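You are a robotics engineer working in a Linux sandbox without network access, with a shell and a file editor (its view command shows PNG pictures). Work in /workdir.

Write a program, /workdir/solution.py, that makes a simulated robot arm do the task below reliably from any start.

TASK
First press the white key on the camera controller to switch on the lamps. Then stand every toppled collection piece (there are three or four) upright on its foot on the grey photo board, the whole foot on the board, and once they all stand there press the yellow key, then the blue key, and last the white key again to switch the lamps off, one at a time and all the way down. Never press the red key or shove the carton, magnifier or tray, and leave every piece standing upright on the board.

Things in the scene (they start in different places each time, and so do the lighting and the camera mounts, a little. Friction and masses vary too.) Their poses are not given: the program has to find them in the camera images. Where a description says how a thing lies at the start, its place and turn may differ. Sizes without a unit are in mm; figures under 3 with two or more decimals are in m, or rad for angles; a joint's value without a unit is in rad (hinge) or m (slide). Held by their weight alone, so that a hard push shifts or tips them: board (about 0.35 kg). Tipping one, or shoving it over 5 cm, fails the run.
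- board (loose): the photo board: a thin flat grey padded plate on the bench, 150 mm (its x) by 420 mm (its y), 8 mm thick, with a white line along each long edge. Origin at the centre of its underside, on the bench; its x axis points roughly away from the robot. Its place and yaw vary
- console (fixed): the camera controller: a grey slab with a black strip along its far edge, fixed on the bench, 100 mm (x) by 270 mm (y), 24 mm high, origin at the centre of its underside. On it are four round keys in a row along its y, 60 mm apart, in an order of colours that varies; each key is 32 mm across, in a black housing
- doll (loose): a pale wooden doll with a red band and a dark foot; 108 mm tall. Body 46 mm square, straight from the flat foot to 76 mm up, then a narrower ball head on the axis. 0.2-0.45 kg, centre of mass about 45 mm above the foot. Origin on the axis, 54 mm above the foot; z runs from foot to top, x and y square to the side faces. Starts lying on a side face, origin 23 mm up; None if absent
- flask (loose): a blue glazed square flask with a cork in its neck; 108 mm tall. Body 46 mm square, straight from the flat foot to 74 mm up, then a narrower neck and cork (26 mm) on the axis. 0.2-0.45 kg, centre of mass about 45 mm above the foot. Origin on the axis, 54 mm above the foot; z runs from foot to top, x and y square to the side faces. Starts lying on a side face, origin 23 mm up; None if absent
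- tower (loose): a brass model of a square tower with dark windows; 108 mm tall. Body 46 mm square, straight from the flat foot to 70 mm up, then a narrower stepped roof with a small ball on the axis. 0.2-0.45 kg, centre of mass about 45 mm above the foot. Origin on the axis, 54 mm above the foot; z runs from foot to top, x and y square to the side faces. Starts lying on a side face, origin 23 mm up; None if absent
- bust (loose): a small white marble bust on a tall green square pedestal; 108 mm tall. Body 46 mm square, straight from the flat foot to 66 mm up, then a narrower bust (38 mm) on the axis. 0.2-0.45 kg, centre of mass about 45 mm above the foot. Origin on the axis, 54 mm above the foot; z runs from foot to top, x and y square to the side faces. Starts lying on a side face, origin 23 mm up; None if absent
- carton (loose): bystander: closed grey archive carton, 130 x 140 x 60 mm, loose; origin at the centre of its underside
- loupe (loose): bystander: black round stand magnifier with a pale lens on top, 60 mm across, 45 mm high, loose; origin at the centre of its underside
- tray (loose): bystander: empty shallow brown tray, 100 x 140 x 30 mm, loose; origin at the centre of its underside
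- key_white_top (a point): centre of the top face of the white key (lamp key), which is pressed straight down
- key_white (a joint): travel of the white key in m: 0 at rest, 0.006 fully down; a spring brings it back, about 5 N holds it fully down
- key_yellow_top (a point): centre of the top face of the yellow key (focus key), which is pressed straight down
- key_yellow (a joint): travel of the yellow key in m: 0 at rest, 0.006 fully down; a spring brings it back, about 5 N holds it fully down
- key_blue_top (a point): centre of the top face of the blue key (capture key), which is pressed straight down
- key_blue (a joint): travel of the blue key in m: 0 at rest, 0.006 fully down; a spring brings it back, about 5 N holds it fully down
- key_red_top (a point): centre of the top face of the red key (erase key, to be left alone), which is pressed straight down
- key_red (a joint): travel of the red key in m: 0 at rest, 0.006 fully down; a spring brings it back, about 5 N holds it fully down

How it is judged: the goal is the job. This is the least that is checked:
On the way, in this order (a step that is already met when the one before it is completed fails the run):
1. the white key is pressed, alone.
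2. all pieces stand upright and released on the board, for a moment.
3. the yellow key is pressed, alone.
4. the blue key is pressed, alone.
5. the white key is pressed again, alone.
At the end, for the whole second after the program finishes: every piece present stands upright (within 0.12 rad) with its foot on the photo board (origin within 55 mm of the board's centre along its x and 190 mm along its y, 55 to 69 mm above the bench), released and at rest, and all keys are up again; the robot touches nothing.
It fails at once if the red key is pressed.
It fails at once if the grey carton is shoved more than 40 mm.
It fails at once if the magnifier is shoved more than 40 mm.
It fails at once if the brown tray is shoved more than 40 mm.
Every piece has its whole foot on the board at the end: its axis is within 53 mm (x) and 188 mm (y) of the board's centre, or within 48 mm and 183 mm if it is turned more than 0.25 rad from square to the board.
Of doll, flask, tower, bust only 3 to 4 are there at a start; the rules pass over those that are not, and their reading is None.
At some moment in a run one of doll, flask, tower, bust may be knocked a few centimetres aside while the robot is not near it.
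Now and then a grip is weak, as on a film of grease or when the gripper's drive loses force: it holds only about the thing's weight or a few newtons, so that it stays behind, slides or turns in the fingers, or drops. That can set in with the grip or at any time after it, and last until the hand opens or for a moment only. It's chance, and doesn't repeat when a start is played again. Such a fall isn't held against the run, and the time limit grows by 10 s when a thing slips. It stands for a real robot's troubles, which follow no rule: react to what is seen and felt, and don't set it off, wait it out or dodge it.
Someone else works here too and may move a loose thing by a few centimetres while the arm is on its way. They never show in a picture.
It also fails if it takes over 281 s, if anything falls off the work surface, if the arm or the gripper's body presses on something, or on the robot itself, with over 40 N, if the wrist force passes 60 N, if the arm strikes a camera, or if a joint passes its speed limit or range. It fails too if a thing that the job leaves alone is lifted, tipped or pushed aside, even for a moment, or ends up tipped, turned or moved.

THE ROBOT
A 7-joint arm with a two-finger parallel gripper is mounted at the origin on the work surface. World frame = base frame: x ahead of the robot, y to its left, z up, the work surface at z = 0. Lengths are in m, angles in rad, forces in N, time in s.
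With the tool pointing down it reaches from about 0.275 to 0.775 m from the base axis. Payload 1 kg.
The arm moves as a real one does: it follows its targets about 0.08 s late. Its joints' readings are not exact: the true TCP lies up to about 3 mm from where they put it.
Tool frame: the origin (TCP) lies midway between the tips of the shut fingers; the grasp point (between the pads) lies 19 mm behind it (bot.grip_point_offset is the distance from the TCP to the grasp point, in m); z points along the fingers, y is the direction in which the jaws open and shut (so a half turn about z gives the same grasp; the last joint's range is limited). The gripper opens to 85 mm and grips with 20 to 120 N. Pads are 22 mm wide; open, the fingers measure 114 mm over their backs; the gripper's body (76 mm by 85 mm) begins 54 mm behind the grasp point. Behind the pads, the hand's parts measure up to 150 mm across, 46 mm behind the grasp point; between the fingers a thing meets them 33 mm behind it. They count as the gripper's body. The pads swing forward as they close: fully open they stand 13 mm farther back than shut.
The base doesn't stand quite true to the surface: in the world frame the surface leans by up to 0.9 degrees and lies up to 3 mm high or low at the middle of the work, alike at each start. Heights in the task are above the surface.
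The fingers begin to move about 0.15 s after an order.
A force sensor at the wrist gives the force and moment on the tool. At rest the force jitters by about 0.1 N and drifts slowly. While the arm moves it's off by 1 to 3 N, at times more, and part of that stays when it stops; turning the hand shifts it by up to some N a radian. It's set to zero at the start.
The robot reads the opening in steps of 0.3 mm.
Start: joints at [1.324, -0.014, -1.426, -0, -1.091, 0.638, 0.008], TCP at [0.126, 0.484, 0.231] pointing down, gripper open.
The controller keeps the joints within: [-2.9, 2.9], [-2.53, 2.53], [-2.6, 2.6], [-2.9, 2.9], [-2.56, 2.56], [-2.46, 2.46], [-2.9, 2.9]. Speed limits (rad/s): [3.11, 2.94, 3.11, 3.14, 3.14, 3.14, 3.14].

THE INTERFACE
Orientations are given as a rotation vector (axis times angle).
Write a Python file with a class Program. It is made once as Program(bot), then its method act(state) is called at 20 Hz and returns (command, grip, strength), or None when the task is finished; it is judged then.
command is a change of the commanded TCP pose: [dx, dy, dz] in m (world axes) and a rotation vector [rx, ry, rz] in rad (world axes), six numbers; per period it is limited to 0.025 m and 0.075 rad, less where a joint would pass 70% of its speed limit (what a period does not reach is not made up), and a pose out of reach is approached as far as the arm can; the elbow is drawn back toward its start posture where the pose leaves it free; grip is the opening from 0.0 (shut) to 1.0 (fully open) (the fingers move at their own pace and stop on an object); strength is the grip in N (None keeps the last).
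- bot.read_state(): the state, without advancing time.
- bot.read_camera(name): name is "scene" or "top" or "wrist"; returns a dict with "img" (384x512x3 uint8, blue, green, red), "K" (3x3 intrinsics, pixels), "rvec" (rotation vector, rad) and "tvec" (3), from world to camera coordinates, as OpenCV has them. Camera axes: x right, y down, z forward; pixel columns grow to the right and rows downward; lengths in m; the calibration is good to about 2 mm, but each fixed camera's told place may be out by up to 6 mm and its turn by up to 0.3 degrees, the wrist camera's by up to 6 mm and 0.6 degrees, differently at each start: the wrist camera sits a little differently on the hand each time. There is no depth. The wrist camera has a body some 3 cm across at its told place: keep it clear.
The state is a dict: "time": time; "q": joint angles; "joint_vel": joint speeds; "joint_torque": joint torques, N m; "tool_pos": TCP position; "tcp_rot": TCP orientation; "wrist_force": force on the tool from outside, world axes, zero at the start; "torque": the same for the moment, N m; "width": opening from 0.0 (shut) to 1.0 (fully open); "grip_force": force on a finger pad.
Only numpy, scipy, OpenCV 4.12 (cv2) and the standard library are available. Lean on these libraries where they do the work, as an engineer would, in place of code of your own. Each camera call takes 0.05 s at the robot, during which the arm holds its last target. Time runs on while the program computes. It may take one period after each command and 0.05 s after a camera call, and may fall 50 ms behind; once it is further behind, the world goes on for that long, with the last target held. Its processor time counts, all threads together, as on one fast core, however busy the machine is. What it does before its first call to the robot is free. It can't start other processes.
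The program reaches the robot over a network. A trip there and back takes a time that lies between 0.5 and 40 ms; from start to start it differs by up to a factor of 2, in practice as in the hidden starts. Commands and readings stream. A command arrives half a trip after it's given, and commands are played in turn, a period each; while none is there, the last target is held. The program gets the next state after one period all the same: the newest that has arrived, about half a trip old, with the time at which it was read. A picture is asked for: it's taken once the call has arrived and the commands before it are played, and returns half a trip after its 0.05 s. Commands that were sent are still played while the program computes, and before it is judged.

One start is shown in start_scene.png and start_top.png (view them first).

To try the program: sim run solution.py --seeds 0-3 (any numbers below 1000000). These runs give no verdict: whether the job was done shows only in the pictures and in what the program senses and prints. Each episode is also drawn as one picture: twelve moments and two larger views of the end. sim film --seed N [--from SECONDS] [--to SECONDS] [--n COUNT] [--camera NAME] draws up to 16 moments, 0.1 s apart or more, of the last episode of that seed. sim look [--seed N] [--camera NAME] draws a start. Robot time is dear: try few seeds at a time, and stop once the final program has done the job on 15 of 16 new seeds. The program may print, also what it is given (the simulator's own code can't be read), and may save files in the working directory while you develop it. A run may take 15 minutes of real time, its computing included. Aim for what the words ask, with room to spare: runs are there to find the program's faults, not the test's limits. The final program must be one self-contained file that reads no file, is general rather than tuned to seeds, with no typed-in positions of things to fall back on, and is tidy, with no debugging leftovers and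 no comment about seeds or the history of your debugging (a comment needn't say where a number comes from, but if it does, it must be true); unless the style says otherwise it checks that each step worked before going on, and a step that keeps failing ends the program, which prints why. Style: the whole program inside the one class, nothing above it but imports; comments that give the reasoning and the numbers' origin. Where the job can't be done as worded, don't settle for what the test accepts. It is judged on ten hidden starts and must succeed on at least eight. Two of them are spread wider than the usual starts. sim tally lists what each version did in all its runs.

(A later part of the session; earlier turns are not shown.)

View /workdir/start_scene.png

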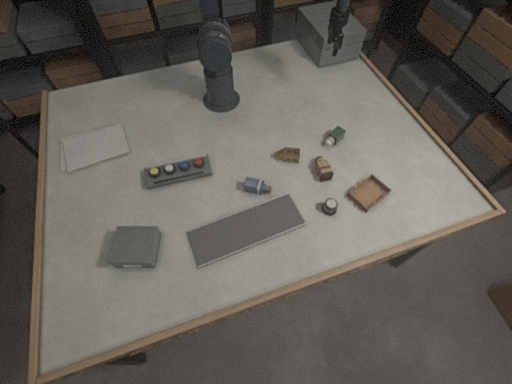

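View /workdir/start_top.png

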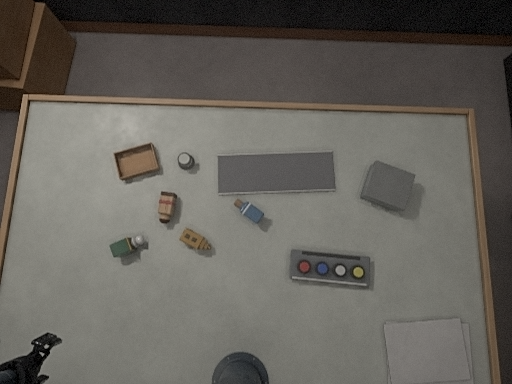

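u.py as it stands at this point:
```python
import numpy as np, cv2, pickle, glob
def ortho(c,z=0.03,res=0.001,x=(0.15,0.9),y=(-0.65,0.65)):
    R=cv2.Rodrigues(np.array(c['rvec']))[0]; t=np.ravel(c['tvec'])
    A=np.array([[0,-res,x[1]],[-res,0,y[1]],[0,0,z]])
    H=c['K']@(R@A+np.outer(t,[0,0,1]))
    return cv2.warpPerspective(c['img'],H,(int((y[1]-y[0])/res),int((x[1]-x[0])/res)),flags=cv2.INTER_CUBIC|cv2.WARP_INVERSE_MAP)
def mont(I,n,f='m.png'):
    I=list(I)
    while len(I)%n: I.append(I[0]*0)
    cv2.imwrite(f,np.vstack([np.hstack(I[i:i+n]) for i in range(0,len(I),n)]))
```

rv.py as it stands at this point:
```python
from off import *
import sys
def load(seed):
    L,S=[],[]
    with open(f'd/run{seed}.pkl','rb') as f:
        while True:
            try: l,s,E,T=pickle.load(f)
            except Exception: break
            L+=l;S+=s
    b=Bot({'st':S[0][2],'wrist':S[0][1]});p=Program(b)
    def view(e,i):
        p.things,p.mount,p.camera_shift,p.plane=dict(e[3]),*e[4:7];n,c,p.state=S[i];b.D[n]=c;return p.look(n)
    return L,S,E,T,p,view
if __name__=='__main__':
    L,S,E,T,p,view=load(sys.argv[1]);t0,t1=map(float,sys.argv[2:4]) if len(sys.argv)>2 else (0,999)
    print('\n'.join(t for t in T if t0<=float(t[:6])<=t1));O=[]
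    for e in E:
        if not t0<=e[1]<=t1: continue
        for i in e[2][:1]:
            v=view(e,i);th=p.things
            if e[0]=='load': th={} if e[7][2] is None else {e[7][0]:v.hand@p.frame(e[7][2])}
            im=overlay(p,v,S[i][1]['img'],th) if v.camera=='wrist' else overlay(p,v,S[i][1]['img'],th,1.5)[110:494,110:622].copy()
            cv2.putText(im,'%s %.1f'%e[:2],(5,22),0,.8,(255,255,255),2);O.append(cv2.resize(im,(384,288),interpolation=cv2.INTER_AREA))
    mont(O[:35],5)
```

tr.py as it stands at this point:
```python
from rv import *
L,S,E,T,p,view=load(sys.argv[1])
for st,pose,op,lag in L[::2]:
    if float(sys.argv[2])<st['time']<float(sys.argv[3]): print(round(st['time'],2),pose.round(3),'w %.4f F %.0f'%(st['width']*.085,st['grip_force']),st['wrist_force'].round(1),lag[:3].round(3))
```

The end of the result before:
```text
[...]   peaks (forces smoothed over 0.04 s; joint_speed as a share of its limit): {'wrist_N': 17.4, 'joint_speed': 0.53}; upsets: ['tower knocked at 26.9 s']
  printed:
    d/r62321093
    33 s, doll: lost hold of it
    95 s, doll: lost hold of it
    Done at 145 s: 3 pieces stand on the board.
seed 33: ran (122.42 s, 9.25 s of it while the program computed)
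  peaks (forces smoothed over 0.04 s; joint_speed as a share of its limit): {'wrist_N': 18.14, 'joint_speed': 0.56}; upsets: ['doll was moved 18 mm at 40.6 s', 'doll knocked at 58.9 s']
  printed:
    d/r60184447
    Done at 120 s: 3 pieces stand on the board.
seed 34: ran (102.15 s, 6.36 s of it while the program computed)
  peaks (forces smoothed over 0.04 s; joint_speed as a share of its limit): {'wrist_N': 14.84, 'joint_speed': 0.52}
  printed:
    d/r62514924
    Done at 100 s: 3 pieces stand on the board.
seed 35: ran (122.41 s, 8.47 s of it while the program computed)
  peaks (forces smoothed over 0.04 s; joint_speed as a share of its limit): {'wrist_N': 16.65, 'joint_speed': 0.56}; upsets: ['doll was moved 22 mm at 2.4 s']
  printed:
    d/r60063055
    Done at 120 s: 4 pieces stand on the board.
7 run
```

```bash
cd /workdir; cat > ends.py <<'E'
from u import *
import re
O=[]
for s,f in re.findall(r'seed (\d+) drawn, picture: (\S+)',open('last.txt').read()):
    im=cv2.imread(f)[675+90:675+370,660:1160];im=cv2.resize(im,None,fx=1.3,fy=1.3,interpolation=cv2.INTER_CUBIC);cv2.putText(im,s,(5,25),0,.9,(0,255,255),2);O.append(im)
mont(O,3,'z.png');print(len(O))
E
python3 ends.py; python3 rv.py 30 60 85 | cut -c1-150|grep -v travel; python3 tr.py 30 70 75 | awk 'NR%2'; python3 tr.py 32 26 31| awk 'NR%2';python3 tr.py 32 87 93| awk 'NR%2';  python3 rv.py 33 | cut -c1-150|grep -E "survey|plan|MOVED"; python3 rv.py 32 15 125 | cut -c1-150|grep -v travel
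```

View /workdir/z.png

View /workdir/m.png

```text
7
  61.2 survey {'doll': [0.562, 0.332, 8.322], 'flask': [-0.003, -0.138], 'tower': [-0.003, -0.046]}
  61.2 plan doll (6.5, 0.0111, 0.076, array([0.5635, 0.3285, 0.0143, 2.0387, 0.62  ]), True, None)
  64.2 close doll True [ 0.0049 -0.0017  0.     -6.2927  0.    ]
  64.2 plan doll (3.8, 0.011, 0.068, array([0.5648, 0.334 , 0.0143, 2.0292, 0.62  ]), True, None)
  69.1 load doll same w 0.0452 F 72
  74.8 load doll GONE w 0.0000 F 0
  80.0 survey {'flask': [-0.003, -0.138], 'tower': [-0.004, -0.046], 'doll': [0.55, 0.368, 1.829]}
  80.0 plan doll (6.1, 0.015, 0.076, array([0.5508, 0.3639, 0.0142, 1.829 , 0.62  ]), True, None)
  82.9 close doll True [ 0.0046 -0.0019  0.     -0.0078  0.    ]
  82.9 plan doll (2.7, 0.015, 0.076, array([0.5553, 0.362 , 0.0142, 1.8212, 0.62  ]), True, None)
70.02 [0.55  0.3   0.08  1.764 0.47 ] w 0.0000 F 0 [-1.2 -0.  -1.3] [-0.006 -0.013 -0.001]
70.22 [0.544 0.284 0.081 1.637 0.399] w 0.0000 F 0 [-0.6 -0.6 -0.4] [-0.007 -0.014 -0.005]
70.42 [0.537 0.267 0.081 1.51  0.327] w 0.0000 F 0 [ 0.1  0.6 -1.9] [-0.007 -0.013 -0.004]
70.62 [0.53  0.251 0.081 1.383 0.256] w 0.0000 F 0 [-0.1  0.1 -0.7] [-0.007 -0.013 -0.004]
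70.82 [0.523 0.235 0.082 1.257 0.184] w 0.0000 F 0 [-0.5  0.8  0.7] [-0.008 -0.013 -0.004]
71.02 [0.516 0.218 0.082 1.13  0.113] w 0.0000 F 0 [ 0.2 -0.4 -0.9] [-0.008 -0.013 -0.005]
71.22 [0.509 0.202 0.083 1.003 0.042] w 0.0000 F 0 [0.4 1.  1. ] [-0.008 -0.013 -0.005]
71.42 [ 0.502  0.186  0.083  0.876 -0.03 ] w 0.0000 F 0 [ 1.4  1.1 -0.6] [-0.008 -0.013 -0.005]
71.62 [ 0.497  0.17   0.084  0.749 -0.101] w 0.0000 F 0 [ 0.4  0.2 -0.4] [-0.007 -0.012 -0.005]
71.82 [ 0.498  0.156  0.084  0.623 -0.173] w 0.0000 F 0 [-0.  -1.1 -1.2] [-0.001 -0.01  -0.005]
72.02 [ 0.509  0.146  0.084  0.496 -0.244] w 0.0000 F 0 [-0.7  0.9 -0.5] [ 0.009 -0.007 -0.005]
72.22 [ 0.526  0.137  0.085  0.369 -0.316] w 0.0000 F 0 [ 1.4 -0.6  0.1] [ 0.012 -0.007 -0.005]
72.42 [ 0.543  0.128  0.085  0.242 -0.387] w 0.0000 F 0 [0.7 1.1 0.9] [ 0.012 -0.008 -0.005]
72.62 [ 0.561  0.119  0.086  0.116 -0.459] w 0.0000 F 0 [1.4 0.1 1.1] [ 0.012 -0.005 -0.004]
72.82 [ 0.578  0.111  0.086 -0.011 -0.53 ] w 0.0000 F 0 [2.1 0.2 1.2] [ 0.012 -0.005 -0.004]
73.02 [ 0.596  0.102  0.087 -0.138 -0.602] w 0.0000 F 0 [1.8 0.1 0.4] [ 0.011 -0.005 -0.008]
73.22 [ 0.613  0.094  0.087 -0.265 -0.673] w 0.0000 F 0 [ 2.  -0.3  0.5] [ 0.01  -0.005 -0.01 ]
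73.42 [ 0.63   0.085  0.087 -0.391 -0.745] w 0.0000 F 0 [2.2 0.7 0.3] [ 0.011 -0.004 -0.008]
73.62 [ 0.648  0.076  0.088 -0.518 -0.816] w 0.0000 F 0 [1.9 0.4 0.6] [ 0.014 -0.003 -0.004]
73.82 [ 0.664  0.068  0.088 -0.638 -0.883] w 0.0000 F 0 [1.6 1.7 1.3] [ 0.012 -0.004 -0.005]
74.02 [ 0.676  0.063  0.089 -0.722 -0.931] w 0.0000 F 0 [ 2.5 -0.3  1.7] [ 0.007 -0.002 -0.004]
74.22 [ 0.68   0.06   0.089 -0.754 -0.949] w 0.0000 F 0 [2.1 0.2 0.6] [ 0.002  0.    -0.004]
74.42 [ 0.681  0.06   0.089 -0.757 -0.951] w 0.0000 F 0 [ 2.3 -0.3  0.5] [-0.     0.001 -0.002]
74.62 [ 0.681  0.06   0.089 -0.757 -0.951] w 0.0000 F 0 [ 2.2 -0.8  0.9] [ 0.001  0.001 -0.002]
74.82 [ 0.681  0.06   0.089 -0.757 -0.951] w 0.0000 F 0 [ 2.5 -0.5  1. ] [ 0.     0.    -0.001]
26.04 [ 0.569  0.295  0.094 -0.283 -0.76 ] w 0.0760 F 0 [-2.6  2.8 -2.2] [ 0.    -0.    -0.001]
26.24 [ 0.579  0.292  0.089 -0.284 -0.76 ] w 0.0760 F 0 [-2.6  3.  -1.9] [ 0.01  -0.004 -0.006]
26.44 [ 0.599  0.286  0.077 -0.284 -0.76 ] w 0.0760 F 0 [-2.9  2.9 -1.3] [ 0.016 -0.006 -0.01 ]
26.64 [ 0.616  0.281  0.068 -0.285 -0.76 ] w 0.0760 F 0 [-1.4  2.5 -2.2] [ 0.012 -0.003 -0.007]
26.84 [ 0.62   0.28   0.065 -0.285 -0.76 ] w 0.0760 F 0 [-2.3  2.9 -2.8] [ 0.002  0.    -0.001]
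27.04 [ 0.62   0.28   0.065 -0.285 -0.76 ] w 0.0760 F 0 [-2.8  2.8 -2. ] [-0.  0. -0.]
27.24 [ 0.62   0.28   0.065 -0.285 -0.76 ] w 0.0760 F 0 [-2.8  2.6 -2.1] [-0. -0. -0.]
27.44 [ 0.62   0.28   0.059 -0.285 -0.76 ] w 0.0760 F 0 [-2.5  2.7 -1.5] [-0.001 -0.001 -0.007]
27.64 [ 0.62   0.28   0.047 -0.285 -0.76 ] w 0.0760 F 0 [-2.6  2.3 -1.7] [-0.002  0.    -0.013]
27.84 [ 0.62   0.28   0.035 -0.285 -0.76 ] w 0.0760 F 0 [-3.   2.4 -2.1] [-0.002 -0.001 -0.012]
28.04 [ 0.62   0.28   0.023 -0.285 -0.76 ] w 0.0760 F 0 [-1.9  2.1 -2.1] [-0.   -0.   -0.01]
28.24 [ 0.62   0.28   0.016 -0.285 -0.76 ] w 0.0760 F 0 [-2.8  3.1 -2.3] [-0.    -0.    -0.006]
28.44 [ 0.62   0.28   0.015 -0.285 -0.76 ] w 0.0760 F 0 [-2.7  3.2 -2.1] [ 0. -0. -0.]
28.64 [ 0.62   0.28   0.015 -0.285 -0.76 ] w 0.0760 F 0 [-2.5  3.  -2. ] [ 0.    -0.001 -0.   ]
28.84 [ 0.62   0.28   0.015 -0.285 -0.76 ] w 0.0747 F 0 [-2.   3.1 -2.3] [ 0.    -0.001 -0.   ]
29.04 [ 0.62   0.28   0.015 -0.285 -0.76 ] w 0.0460 F 1 [-0.8  7.4 -1.3] [ 0.    -0.001 -0.   ]
29.32 [ 0.62   0.28   0.015 -0.285 -0.76 ] w 0.0457 F 22 [-2.3  3.6 -0.5] [ 0.  0. -0.]
29.52 [ 0.62   0.28   0.023 -0.285 -0.76 ] w 0.0457 F 10 [-2.5  3.6 -2.7] [0.    0.001 0.008]
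29.73 [ 0.62   0.28   0.045 -0.285 -0.76 ] w 0.0457 F 9 [-2.7  2.2 -3.9] [0.002 0.002 0.024]
29.93 [ 0.62   0.28   0.068 -0.285 -0.76 ] w 0.0449 F 10 [-2.   1.7 -2.5] [-0.    -0.001  0.017]
30.12 [ 0.62   0.28   0.08  -0.285 -0.76 ] w 0.0146 F 0 [-1.9  2.9 -1.4] [-0.001 -0.001  0.005]
30.32 [ 0.62   0.28   0.08  -0.285 -0.76 ] w 0.0000 F 0 [-2.4  3.  -1.8] [-0.    -0.001 -0.001]
30.52 [ 0.62   0.28   0.08  -0.285 -0.76 ] w 0.0000 F 0 [-2.2  3.3 -2. ] [-0.    -0.001 -0.001]
30.73 [ 0.62   0.28   0.08  -0.285 -0.76 ] w 0.0021 F 0 [-2.3  3.2 -1.9] [-0.    -0.001 -0.001]
30.93 [ 0.62   0.28   0.08  -0.285 -0.76 ] w 0.0074 F 0 [-2.2  3.5 -2. ] [-0.    -0.001 -0.001]
87.08 [ 0.566  0.296  0.095 -0.3   -0.76 ] w 0.0760 F 0 [-2.4  2.7 -2.4] [0.001 0.001 0.   ]
87.28 [ 0.566  0.296  0.095 -0.3   -0.76 ] w 0.0760 F 0 [-2.8  2.7 -2.3] [ 0.     0.002 -0.   ]
87.47 [ 0.566  0.296  0.095 -0.3   -0.76 ] w 0.0760 F 0 [-2.9  2.9 -2. ] [-0.     0.    -0.002]
88.28 [ 0.566  0.296  0.095 -0.3   -0.76 ] w 0.0760 F 0 [-2.4  2.6 -2. ] [ 0.    -0.    -0.001]
88.48 [ 0.576  0.293  0.089 -0.3   -0.76 ] w 0.0760 F 0 [-2.9  3.2 -2. ] [ 0.01  -0.004 -0.006]
88.68 [ 0.596  0.287  0.078 -0.299 -0.76 ] w 0.0760 F 0 [-3.1  2.3 -0.9] [ 0.017 -0.006 -0.01 ]
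88.88 [ 0.614  0.282  0.069 -0.298 -0.76 ] w 0.0760 F 0 [-3.1  2.9 -2.8] [ 0.013 -0.004 -0.007]
89.08 [ 0.619  0.28   0.066 -0.298 -0.76 ] w 0.0760 F 0 [-2.1  2.9 -2.4] [ 0.003 -0.    -0.001]
89.28 [ 0.619  0.28   0.066 -0.298 -0.76 ] w 0.0760 F 0 [-3.1  3.  -1.9] [-0.  0. -0.]
89.48 [ 0.619  0.28   0.066 -0.298 -0.76 ] w 0.0760 F 0 [-2.7  2.8 -1.7] [-0. -0. -0.]
89.68 [ 0.619  0.28   0.06  -0.298 -0.76 ] w 0.0760 F 0 [-2.7  3.  -1.9] [-0.001 -0.001 -0.007]
89.88 [ 0.619  0.28   0.048 -0.298 -0.76 ] w 0.0760 F 0 [-2.9  2.8 -2.2] [-0.002 -0.001 -0.013]
90.08 [ 0.619  0.28   0.036 -0.298 -0.76 ] w 0.0760 F 0 [-3.1  2.8 -1.4] [-0.002 -0.001 -0.012]
90.28 [ 0.619  0.28   0.024 -0.298 -0.76 ] w 0.0760 F 0 [-2.6  2.4 -2.1] [-0.001 -0.    -0.01 ]
90.48 [ 0.619  0.28   0.017 -0.298 -0.76 ] w 0.0760 F 0 [-2.9  2.6 -1.8] [-0.    -0.    -0.006]
90.68 [ 0.619  0.28   0.016 -0.298 -0.76 ] w 0.0760 F 0 [-2.5  2.9 -2.2] [ 0. -0. -0.]
90.88 [ 0.619  0.28   0.016 -0.298 -0.76 ] w 0.0760 F 0 [-2.4  3.  -1.7] [ 0. -0. -0.]
91.08 [ 0.619  0.28   0.016 -0.298 -0.76 ] w 0.0747 F 0 [-2.2  3.  -2.1] [-0.    -0.001 -0.   ]
91.28 [ 0.619  0.28   0.016 -0.298 -0.76 ] w 0.0460 F 2 [-4.2  3.8 -0.2] [ 0.    -0.001 -0.   ]
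91.57 [ 0.619  0.28   0.016 -0.298 -0.76 ] w 0.0454 F 30 [-2.5  2.7 -4.3] [ 0. -0. -0.]
91.77 [ 0.619  0.28   0.024 -0.298 -0.76 ] w 0.0457 F 14 [-2.5  3.4 -2.1] [0.    0.    0.008]
91.97 [ 0.619  0.28   0.046 -0.298 -0.76 ] w 0.0457 F 13 [-3.3  2.7 -4. ] [0.002 0.002 0.024]
92.17 [ 0.619  0.28   0.069 -0.298 -0.76 ] w 0.0446 F 13 [-3.   3.1 -3.4] [-0.    -0.     0.018]
92.37 [ 0.619  0.28   0.08  -0.298 -0.76 ] w 0.0138 F 0 [-2.8  2.6 -2.6] [-0.001 -0.001  0.005]
92.57 [ 0.619  0.28   0.081 -0.298 -0.76 ] w 0.0000 F 0 [-2.6  2.8 -2.2] [-0.    -0.001 -0.001]
92.77 [ 0.619  0.28   0.081 -0.298 -0.76 ] w 0.0000 F 0 [-2.6  2.8 -2.3] [-0.    -0.001 -0.001]
92.97 [ 0.619  0.28   0.081 -0.298 -0.76 ] w 0.0021 F 0 [-2.5  2.9 -2.2] [-0.    -0.001 -0.001]
   0.1 survey {'doll': [0.614, 0.298, -0.06], 'tower': [0.472, -0.037, 7.516], 'bust': [0.503, 0.266, 7.601]}
  19.4 survey {'doll': [0.614, 0.298, 6.215], 'tower': [0.473, -0.037, 7.561], 'bust': [0.504, 0.265, 7.668]}
  19.4 plan tower (4.8, 0.015, 0.076, array([ 0.4714, -0.0402,  0.0142,  1.2782,  0.62  ]), True, None)
  22.1 plan tower (1.6, 0.015, 0.076, array([ 0.4721, -0.0436,  0.0142,  1.2321,  0.62  ]), True, None)
  38.4 survey {'doll': [0.614, 0.298, 6.217], 'bust': [0.503, 0.265, 7.664], 'tower': [-0.002, -0.139]}
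  38.4 plan doll (7.1, 0.0129, 0.076, array([ 0.6162,  0.2975,  0.0107, -0.0664,  0.26  ]), True, None)
  41.6 MOVED {'doll': array([ 0.0166,  0.0037, -0.    , -0.0475,  0.    ])}
  41.6 plan doll (4.9, 0.01, 0.076, array([ 0.6221,  0.2998,  0.0107, -0.0263,  0.26  ]), True, None)
  58.6 survey {'bust': [0.503, 0.265, 7.667], 'tower': [-0.002, -0.138], 'doll': [-0.002, -0.043]}
  58.6 plan bust (6.2, 0.015, 0.076, array([0.5026, 0.2612, 0.014 , 1.3836, 0.62  ]), True, None)
  61.4 plan bust (3.0, 0.015, 0.076, array([0.5016, 0.2559, 0.014 , 1.321 , 0.62  ]), True, None)
  70.9 MOVED {'doll': array([-0.0579,  0.0289,  0.    ,  0.0637,  0.    ])}
  80.9 survey {'tower': [-0.003, -0.138], 'doll': [-0.062, -0.02], 'bust': [-0.004, 0.047]}
  80.9 plan doll (7.3, 0.015, 0.076, array([ 0.5718, -0.2172,  0.0445,  0.0101, -0.5208]), True, None)
  84.9 plan doll (4.1, 0.015, 0.076, array([ 0.5707, -0.2168,  0.0445, -0.0506, -0.5208]), True, None)
  99.0 survey {'tower': [-0.002, -0.138], 'bust': [-0.003, 0.047], 'doll': [-0.003, -0.046]}
 107.1 survey {'tower': [-0.004, -0.14], 'bust': [-0.002, 0.045], 'doll': [-0.005, -0.049]}
 114.0 survey {'tower': [-0.001, -0.139], 'bust': [-0.002, 0.047], 'doll': [-0.003, -0.046]}
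 120.5 survey {'tower': [-0.005, -0.137], 'bust': [-0.003, 0.047], 'doll': [-0.005, -0.045]}
  16.4 feel True 44 0.0416 [0.4 0.  1.6 1.6 2.6 3.3 3.4 3.9 4.2 5.2]
  17.7 bench [ 0.3664 -0.3859] 0.0006 [ 0.0001 -0.0004 -0.0009]
  20.4 survey {'doll': [0.612, 0.282, 2.858], 'flask': [0.479, 0.161, 8.78], 'tower': [0.412, 0.336, 5.718]}
  20.4 plan doll (6.1, 0.015, 0.076, array([ 0.6181,  0.2804,  0.0153, -0.2832, -0.76  ]), True, None)
  25.2 close doll True [ 0.0023 -0.0005 -0.      6.281   0.    ]
  25.2 plan doll (2.7, 0.015, 0.076, array([ 0.6204,  0.2798,  0.0153, -0.2854, -0.76  ]), True, None)
  30.4 load doll GONE w 0.0000 F 0
  35.2 survey {'flask': [0.479, 0.161, 8.8], 'tower': [0.376, 0.35, 5.653], 'doll': [0.612, 0.282, 9.128]}
  35.2 plan flask (6.0, 0.015, 0.076, array([ 0.484 ,  0.158 ,  0.0155, -0.6247, -0.76  ]), True, None)
  40.1 close flask True [-0.0003  0.0002 -0.     -0.0087  0.    ]
  40.1 plan flask (2.5, 0.015, 0.076, array([ 0.4836,  0.1582,  0.0155, -0.6334, -0.76  ]), True, None)
  45.3 load flask same w 0.0452 F 72
  51.3 load flask same w 0.0452 F 72
  53.9 feel True 24 0.0511 [ 0.1  0.1 -0.3 -0.1  0.  -0.1  0.  -0.1 -0.   4.8]
  53.9 load flask same w 0.0452 F 73
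  53.9 bench [ 0.5809 -0.3065] 0.004 [ 0.0006  0.0032 -0.0022]
  59.0 survey {'tower': [0.376, 0.35, 5.697], 'doll': [0.612, 0.282, 2.83], 'flask': [0.0, -0.132]}
  59.0 plan tower (5.9, 0.015, 0.076, array([ 0.3727,  0.3517,  0.0132, -0.5861,  0.62  ]), True, None)
  62.1 close tower True [-0.0028 -0.0007 -0.     -0.0162  0.    ]
  62.1 plan tower (2.4, 0.015, 0.076, array([ 0.3699,  0.3511,  0.0132, -0.6023,  0.62  ]), True, None)
  67.1 load tower same w 0.0452 F 72
  70.5 load tower same w 0.0452 F 72
  73.5 feel True 31 0.0509 [-0.2  0.  -0.2  0.2 -0.3 -0.4  0.1 -0.1 -0.1  3.9]
  73.5 load tower same w 0.0452 F 73
  73.5 bench [ 0.5849 -0.2166] 0.0017 [ 0.0007  0.0035 -0.0022]
  78.8 survey {'doll': [0.612, 0.282, 2.84], 'flask': [0.0, -0.131], 'tower': [-0.002, -0.045]}
  78.8 plan doll (5.8, 0.015, 0.076, array([ 0.6176,  0.2802,  0.0158, -0.3021, -0.76  ]), True, None)
  82.3 close doll True [ 0.0183 -0.0056  0.0001  3.1412  0.    ]
  82.3 plan doll (6.5, 0.011, 0.068, array([ 0.6324,  0.2757,  0.0114, -0.3024,  0.26  ]), True, None)
  84.7 MOVED {'doll': array([-0.0195,  0.005 , -0.0001,  3.1563,  0.    ])}
  84.7 close doll True [-0.0014  0.0014 -0.     -0.0127  0.    ]
  84.7 plan doll (5.4, 0.015, 0.076, array([ 0.615 ,  0.2809,  0.0158, -0.3004, -0.76  ]), True, None)
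  87.6 close doll True [ 0.0044 -0.0007  0.     -6.2806  0.    ]
  87.6 plan doll (2.4, 0.015, 0.076, array([ 0.6194,  0.2802,  0.0158, -0.2977, -0.76  ]), True, None)
  92.7 load doll GONE w 0.0000 F 0
  97.4 survey {'flask': [0.001, -0.132], 'tower': [-0.001, -0.045], 'doll': [0.61, 0.284, 9.088]}
  97.4 plan doll (5.9, 0.015, 0.076, array([ 0.616 ,  0.2819,  0.0158, -0.337 , -0.76  ]), True, None)
 101.4 close doll True [ 0.0189 -0.0055  0.0001 -3.1158  0.    ]
 101.4 plan doll (6.3, 0.011, 0.068, array([ 0.6294,  0.2783,  0.0121, -0.3112,  0.38  ]), True, None)
 104.0 close doll True [-0.0216  0.0063 -0.0001 -3.1411  0.    ]
 104.0 plan doll (5.4, 0.015, 0.076, array([ 0.6134,  0.2829,  0.0158, -0.3107, -0.76  ]), True, None)
 106.8 close doll True [ 0.0053 -0.0008  0.      6.2842  0.    ]
 106.8 plan doll (2.4, 0.015, 0.076, array([ 0.6186,  0.282 ,  0.0158, -0.3096, -0.76  ]), True, None)
 111.9 load doll same w 0.0452 F 72
 117.0 load doll same w 0.0452 F 72
 119.9 feel True 27 0.0503 [-0.1  0.1  0.3  0.   0.4  0.3  0.3  0.2  0.1  4.3]
 119.9 load doll same w 0.0452 F 72
 119.9 bench [ 0.59   -0.1268] 0.0032 [ 0.0011  0.0044 -0.0017]
 124.4 survey {'flask': [-0.0, -0.131], 'tower': [-0.002, -0.043], 'doll': [-0.002, 0.048]}
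```

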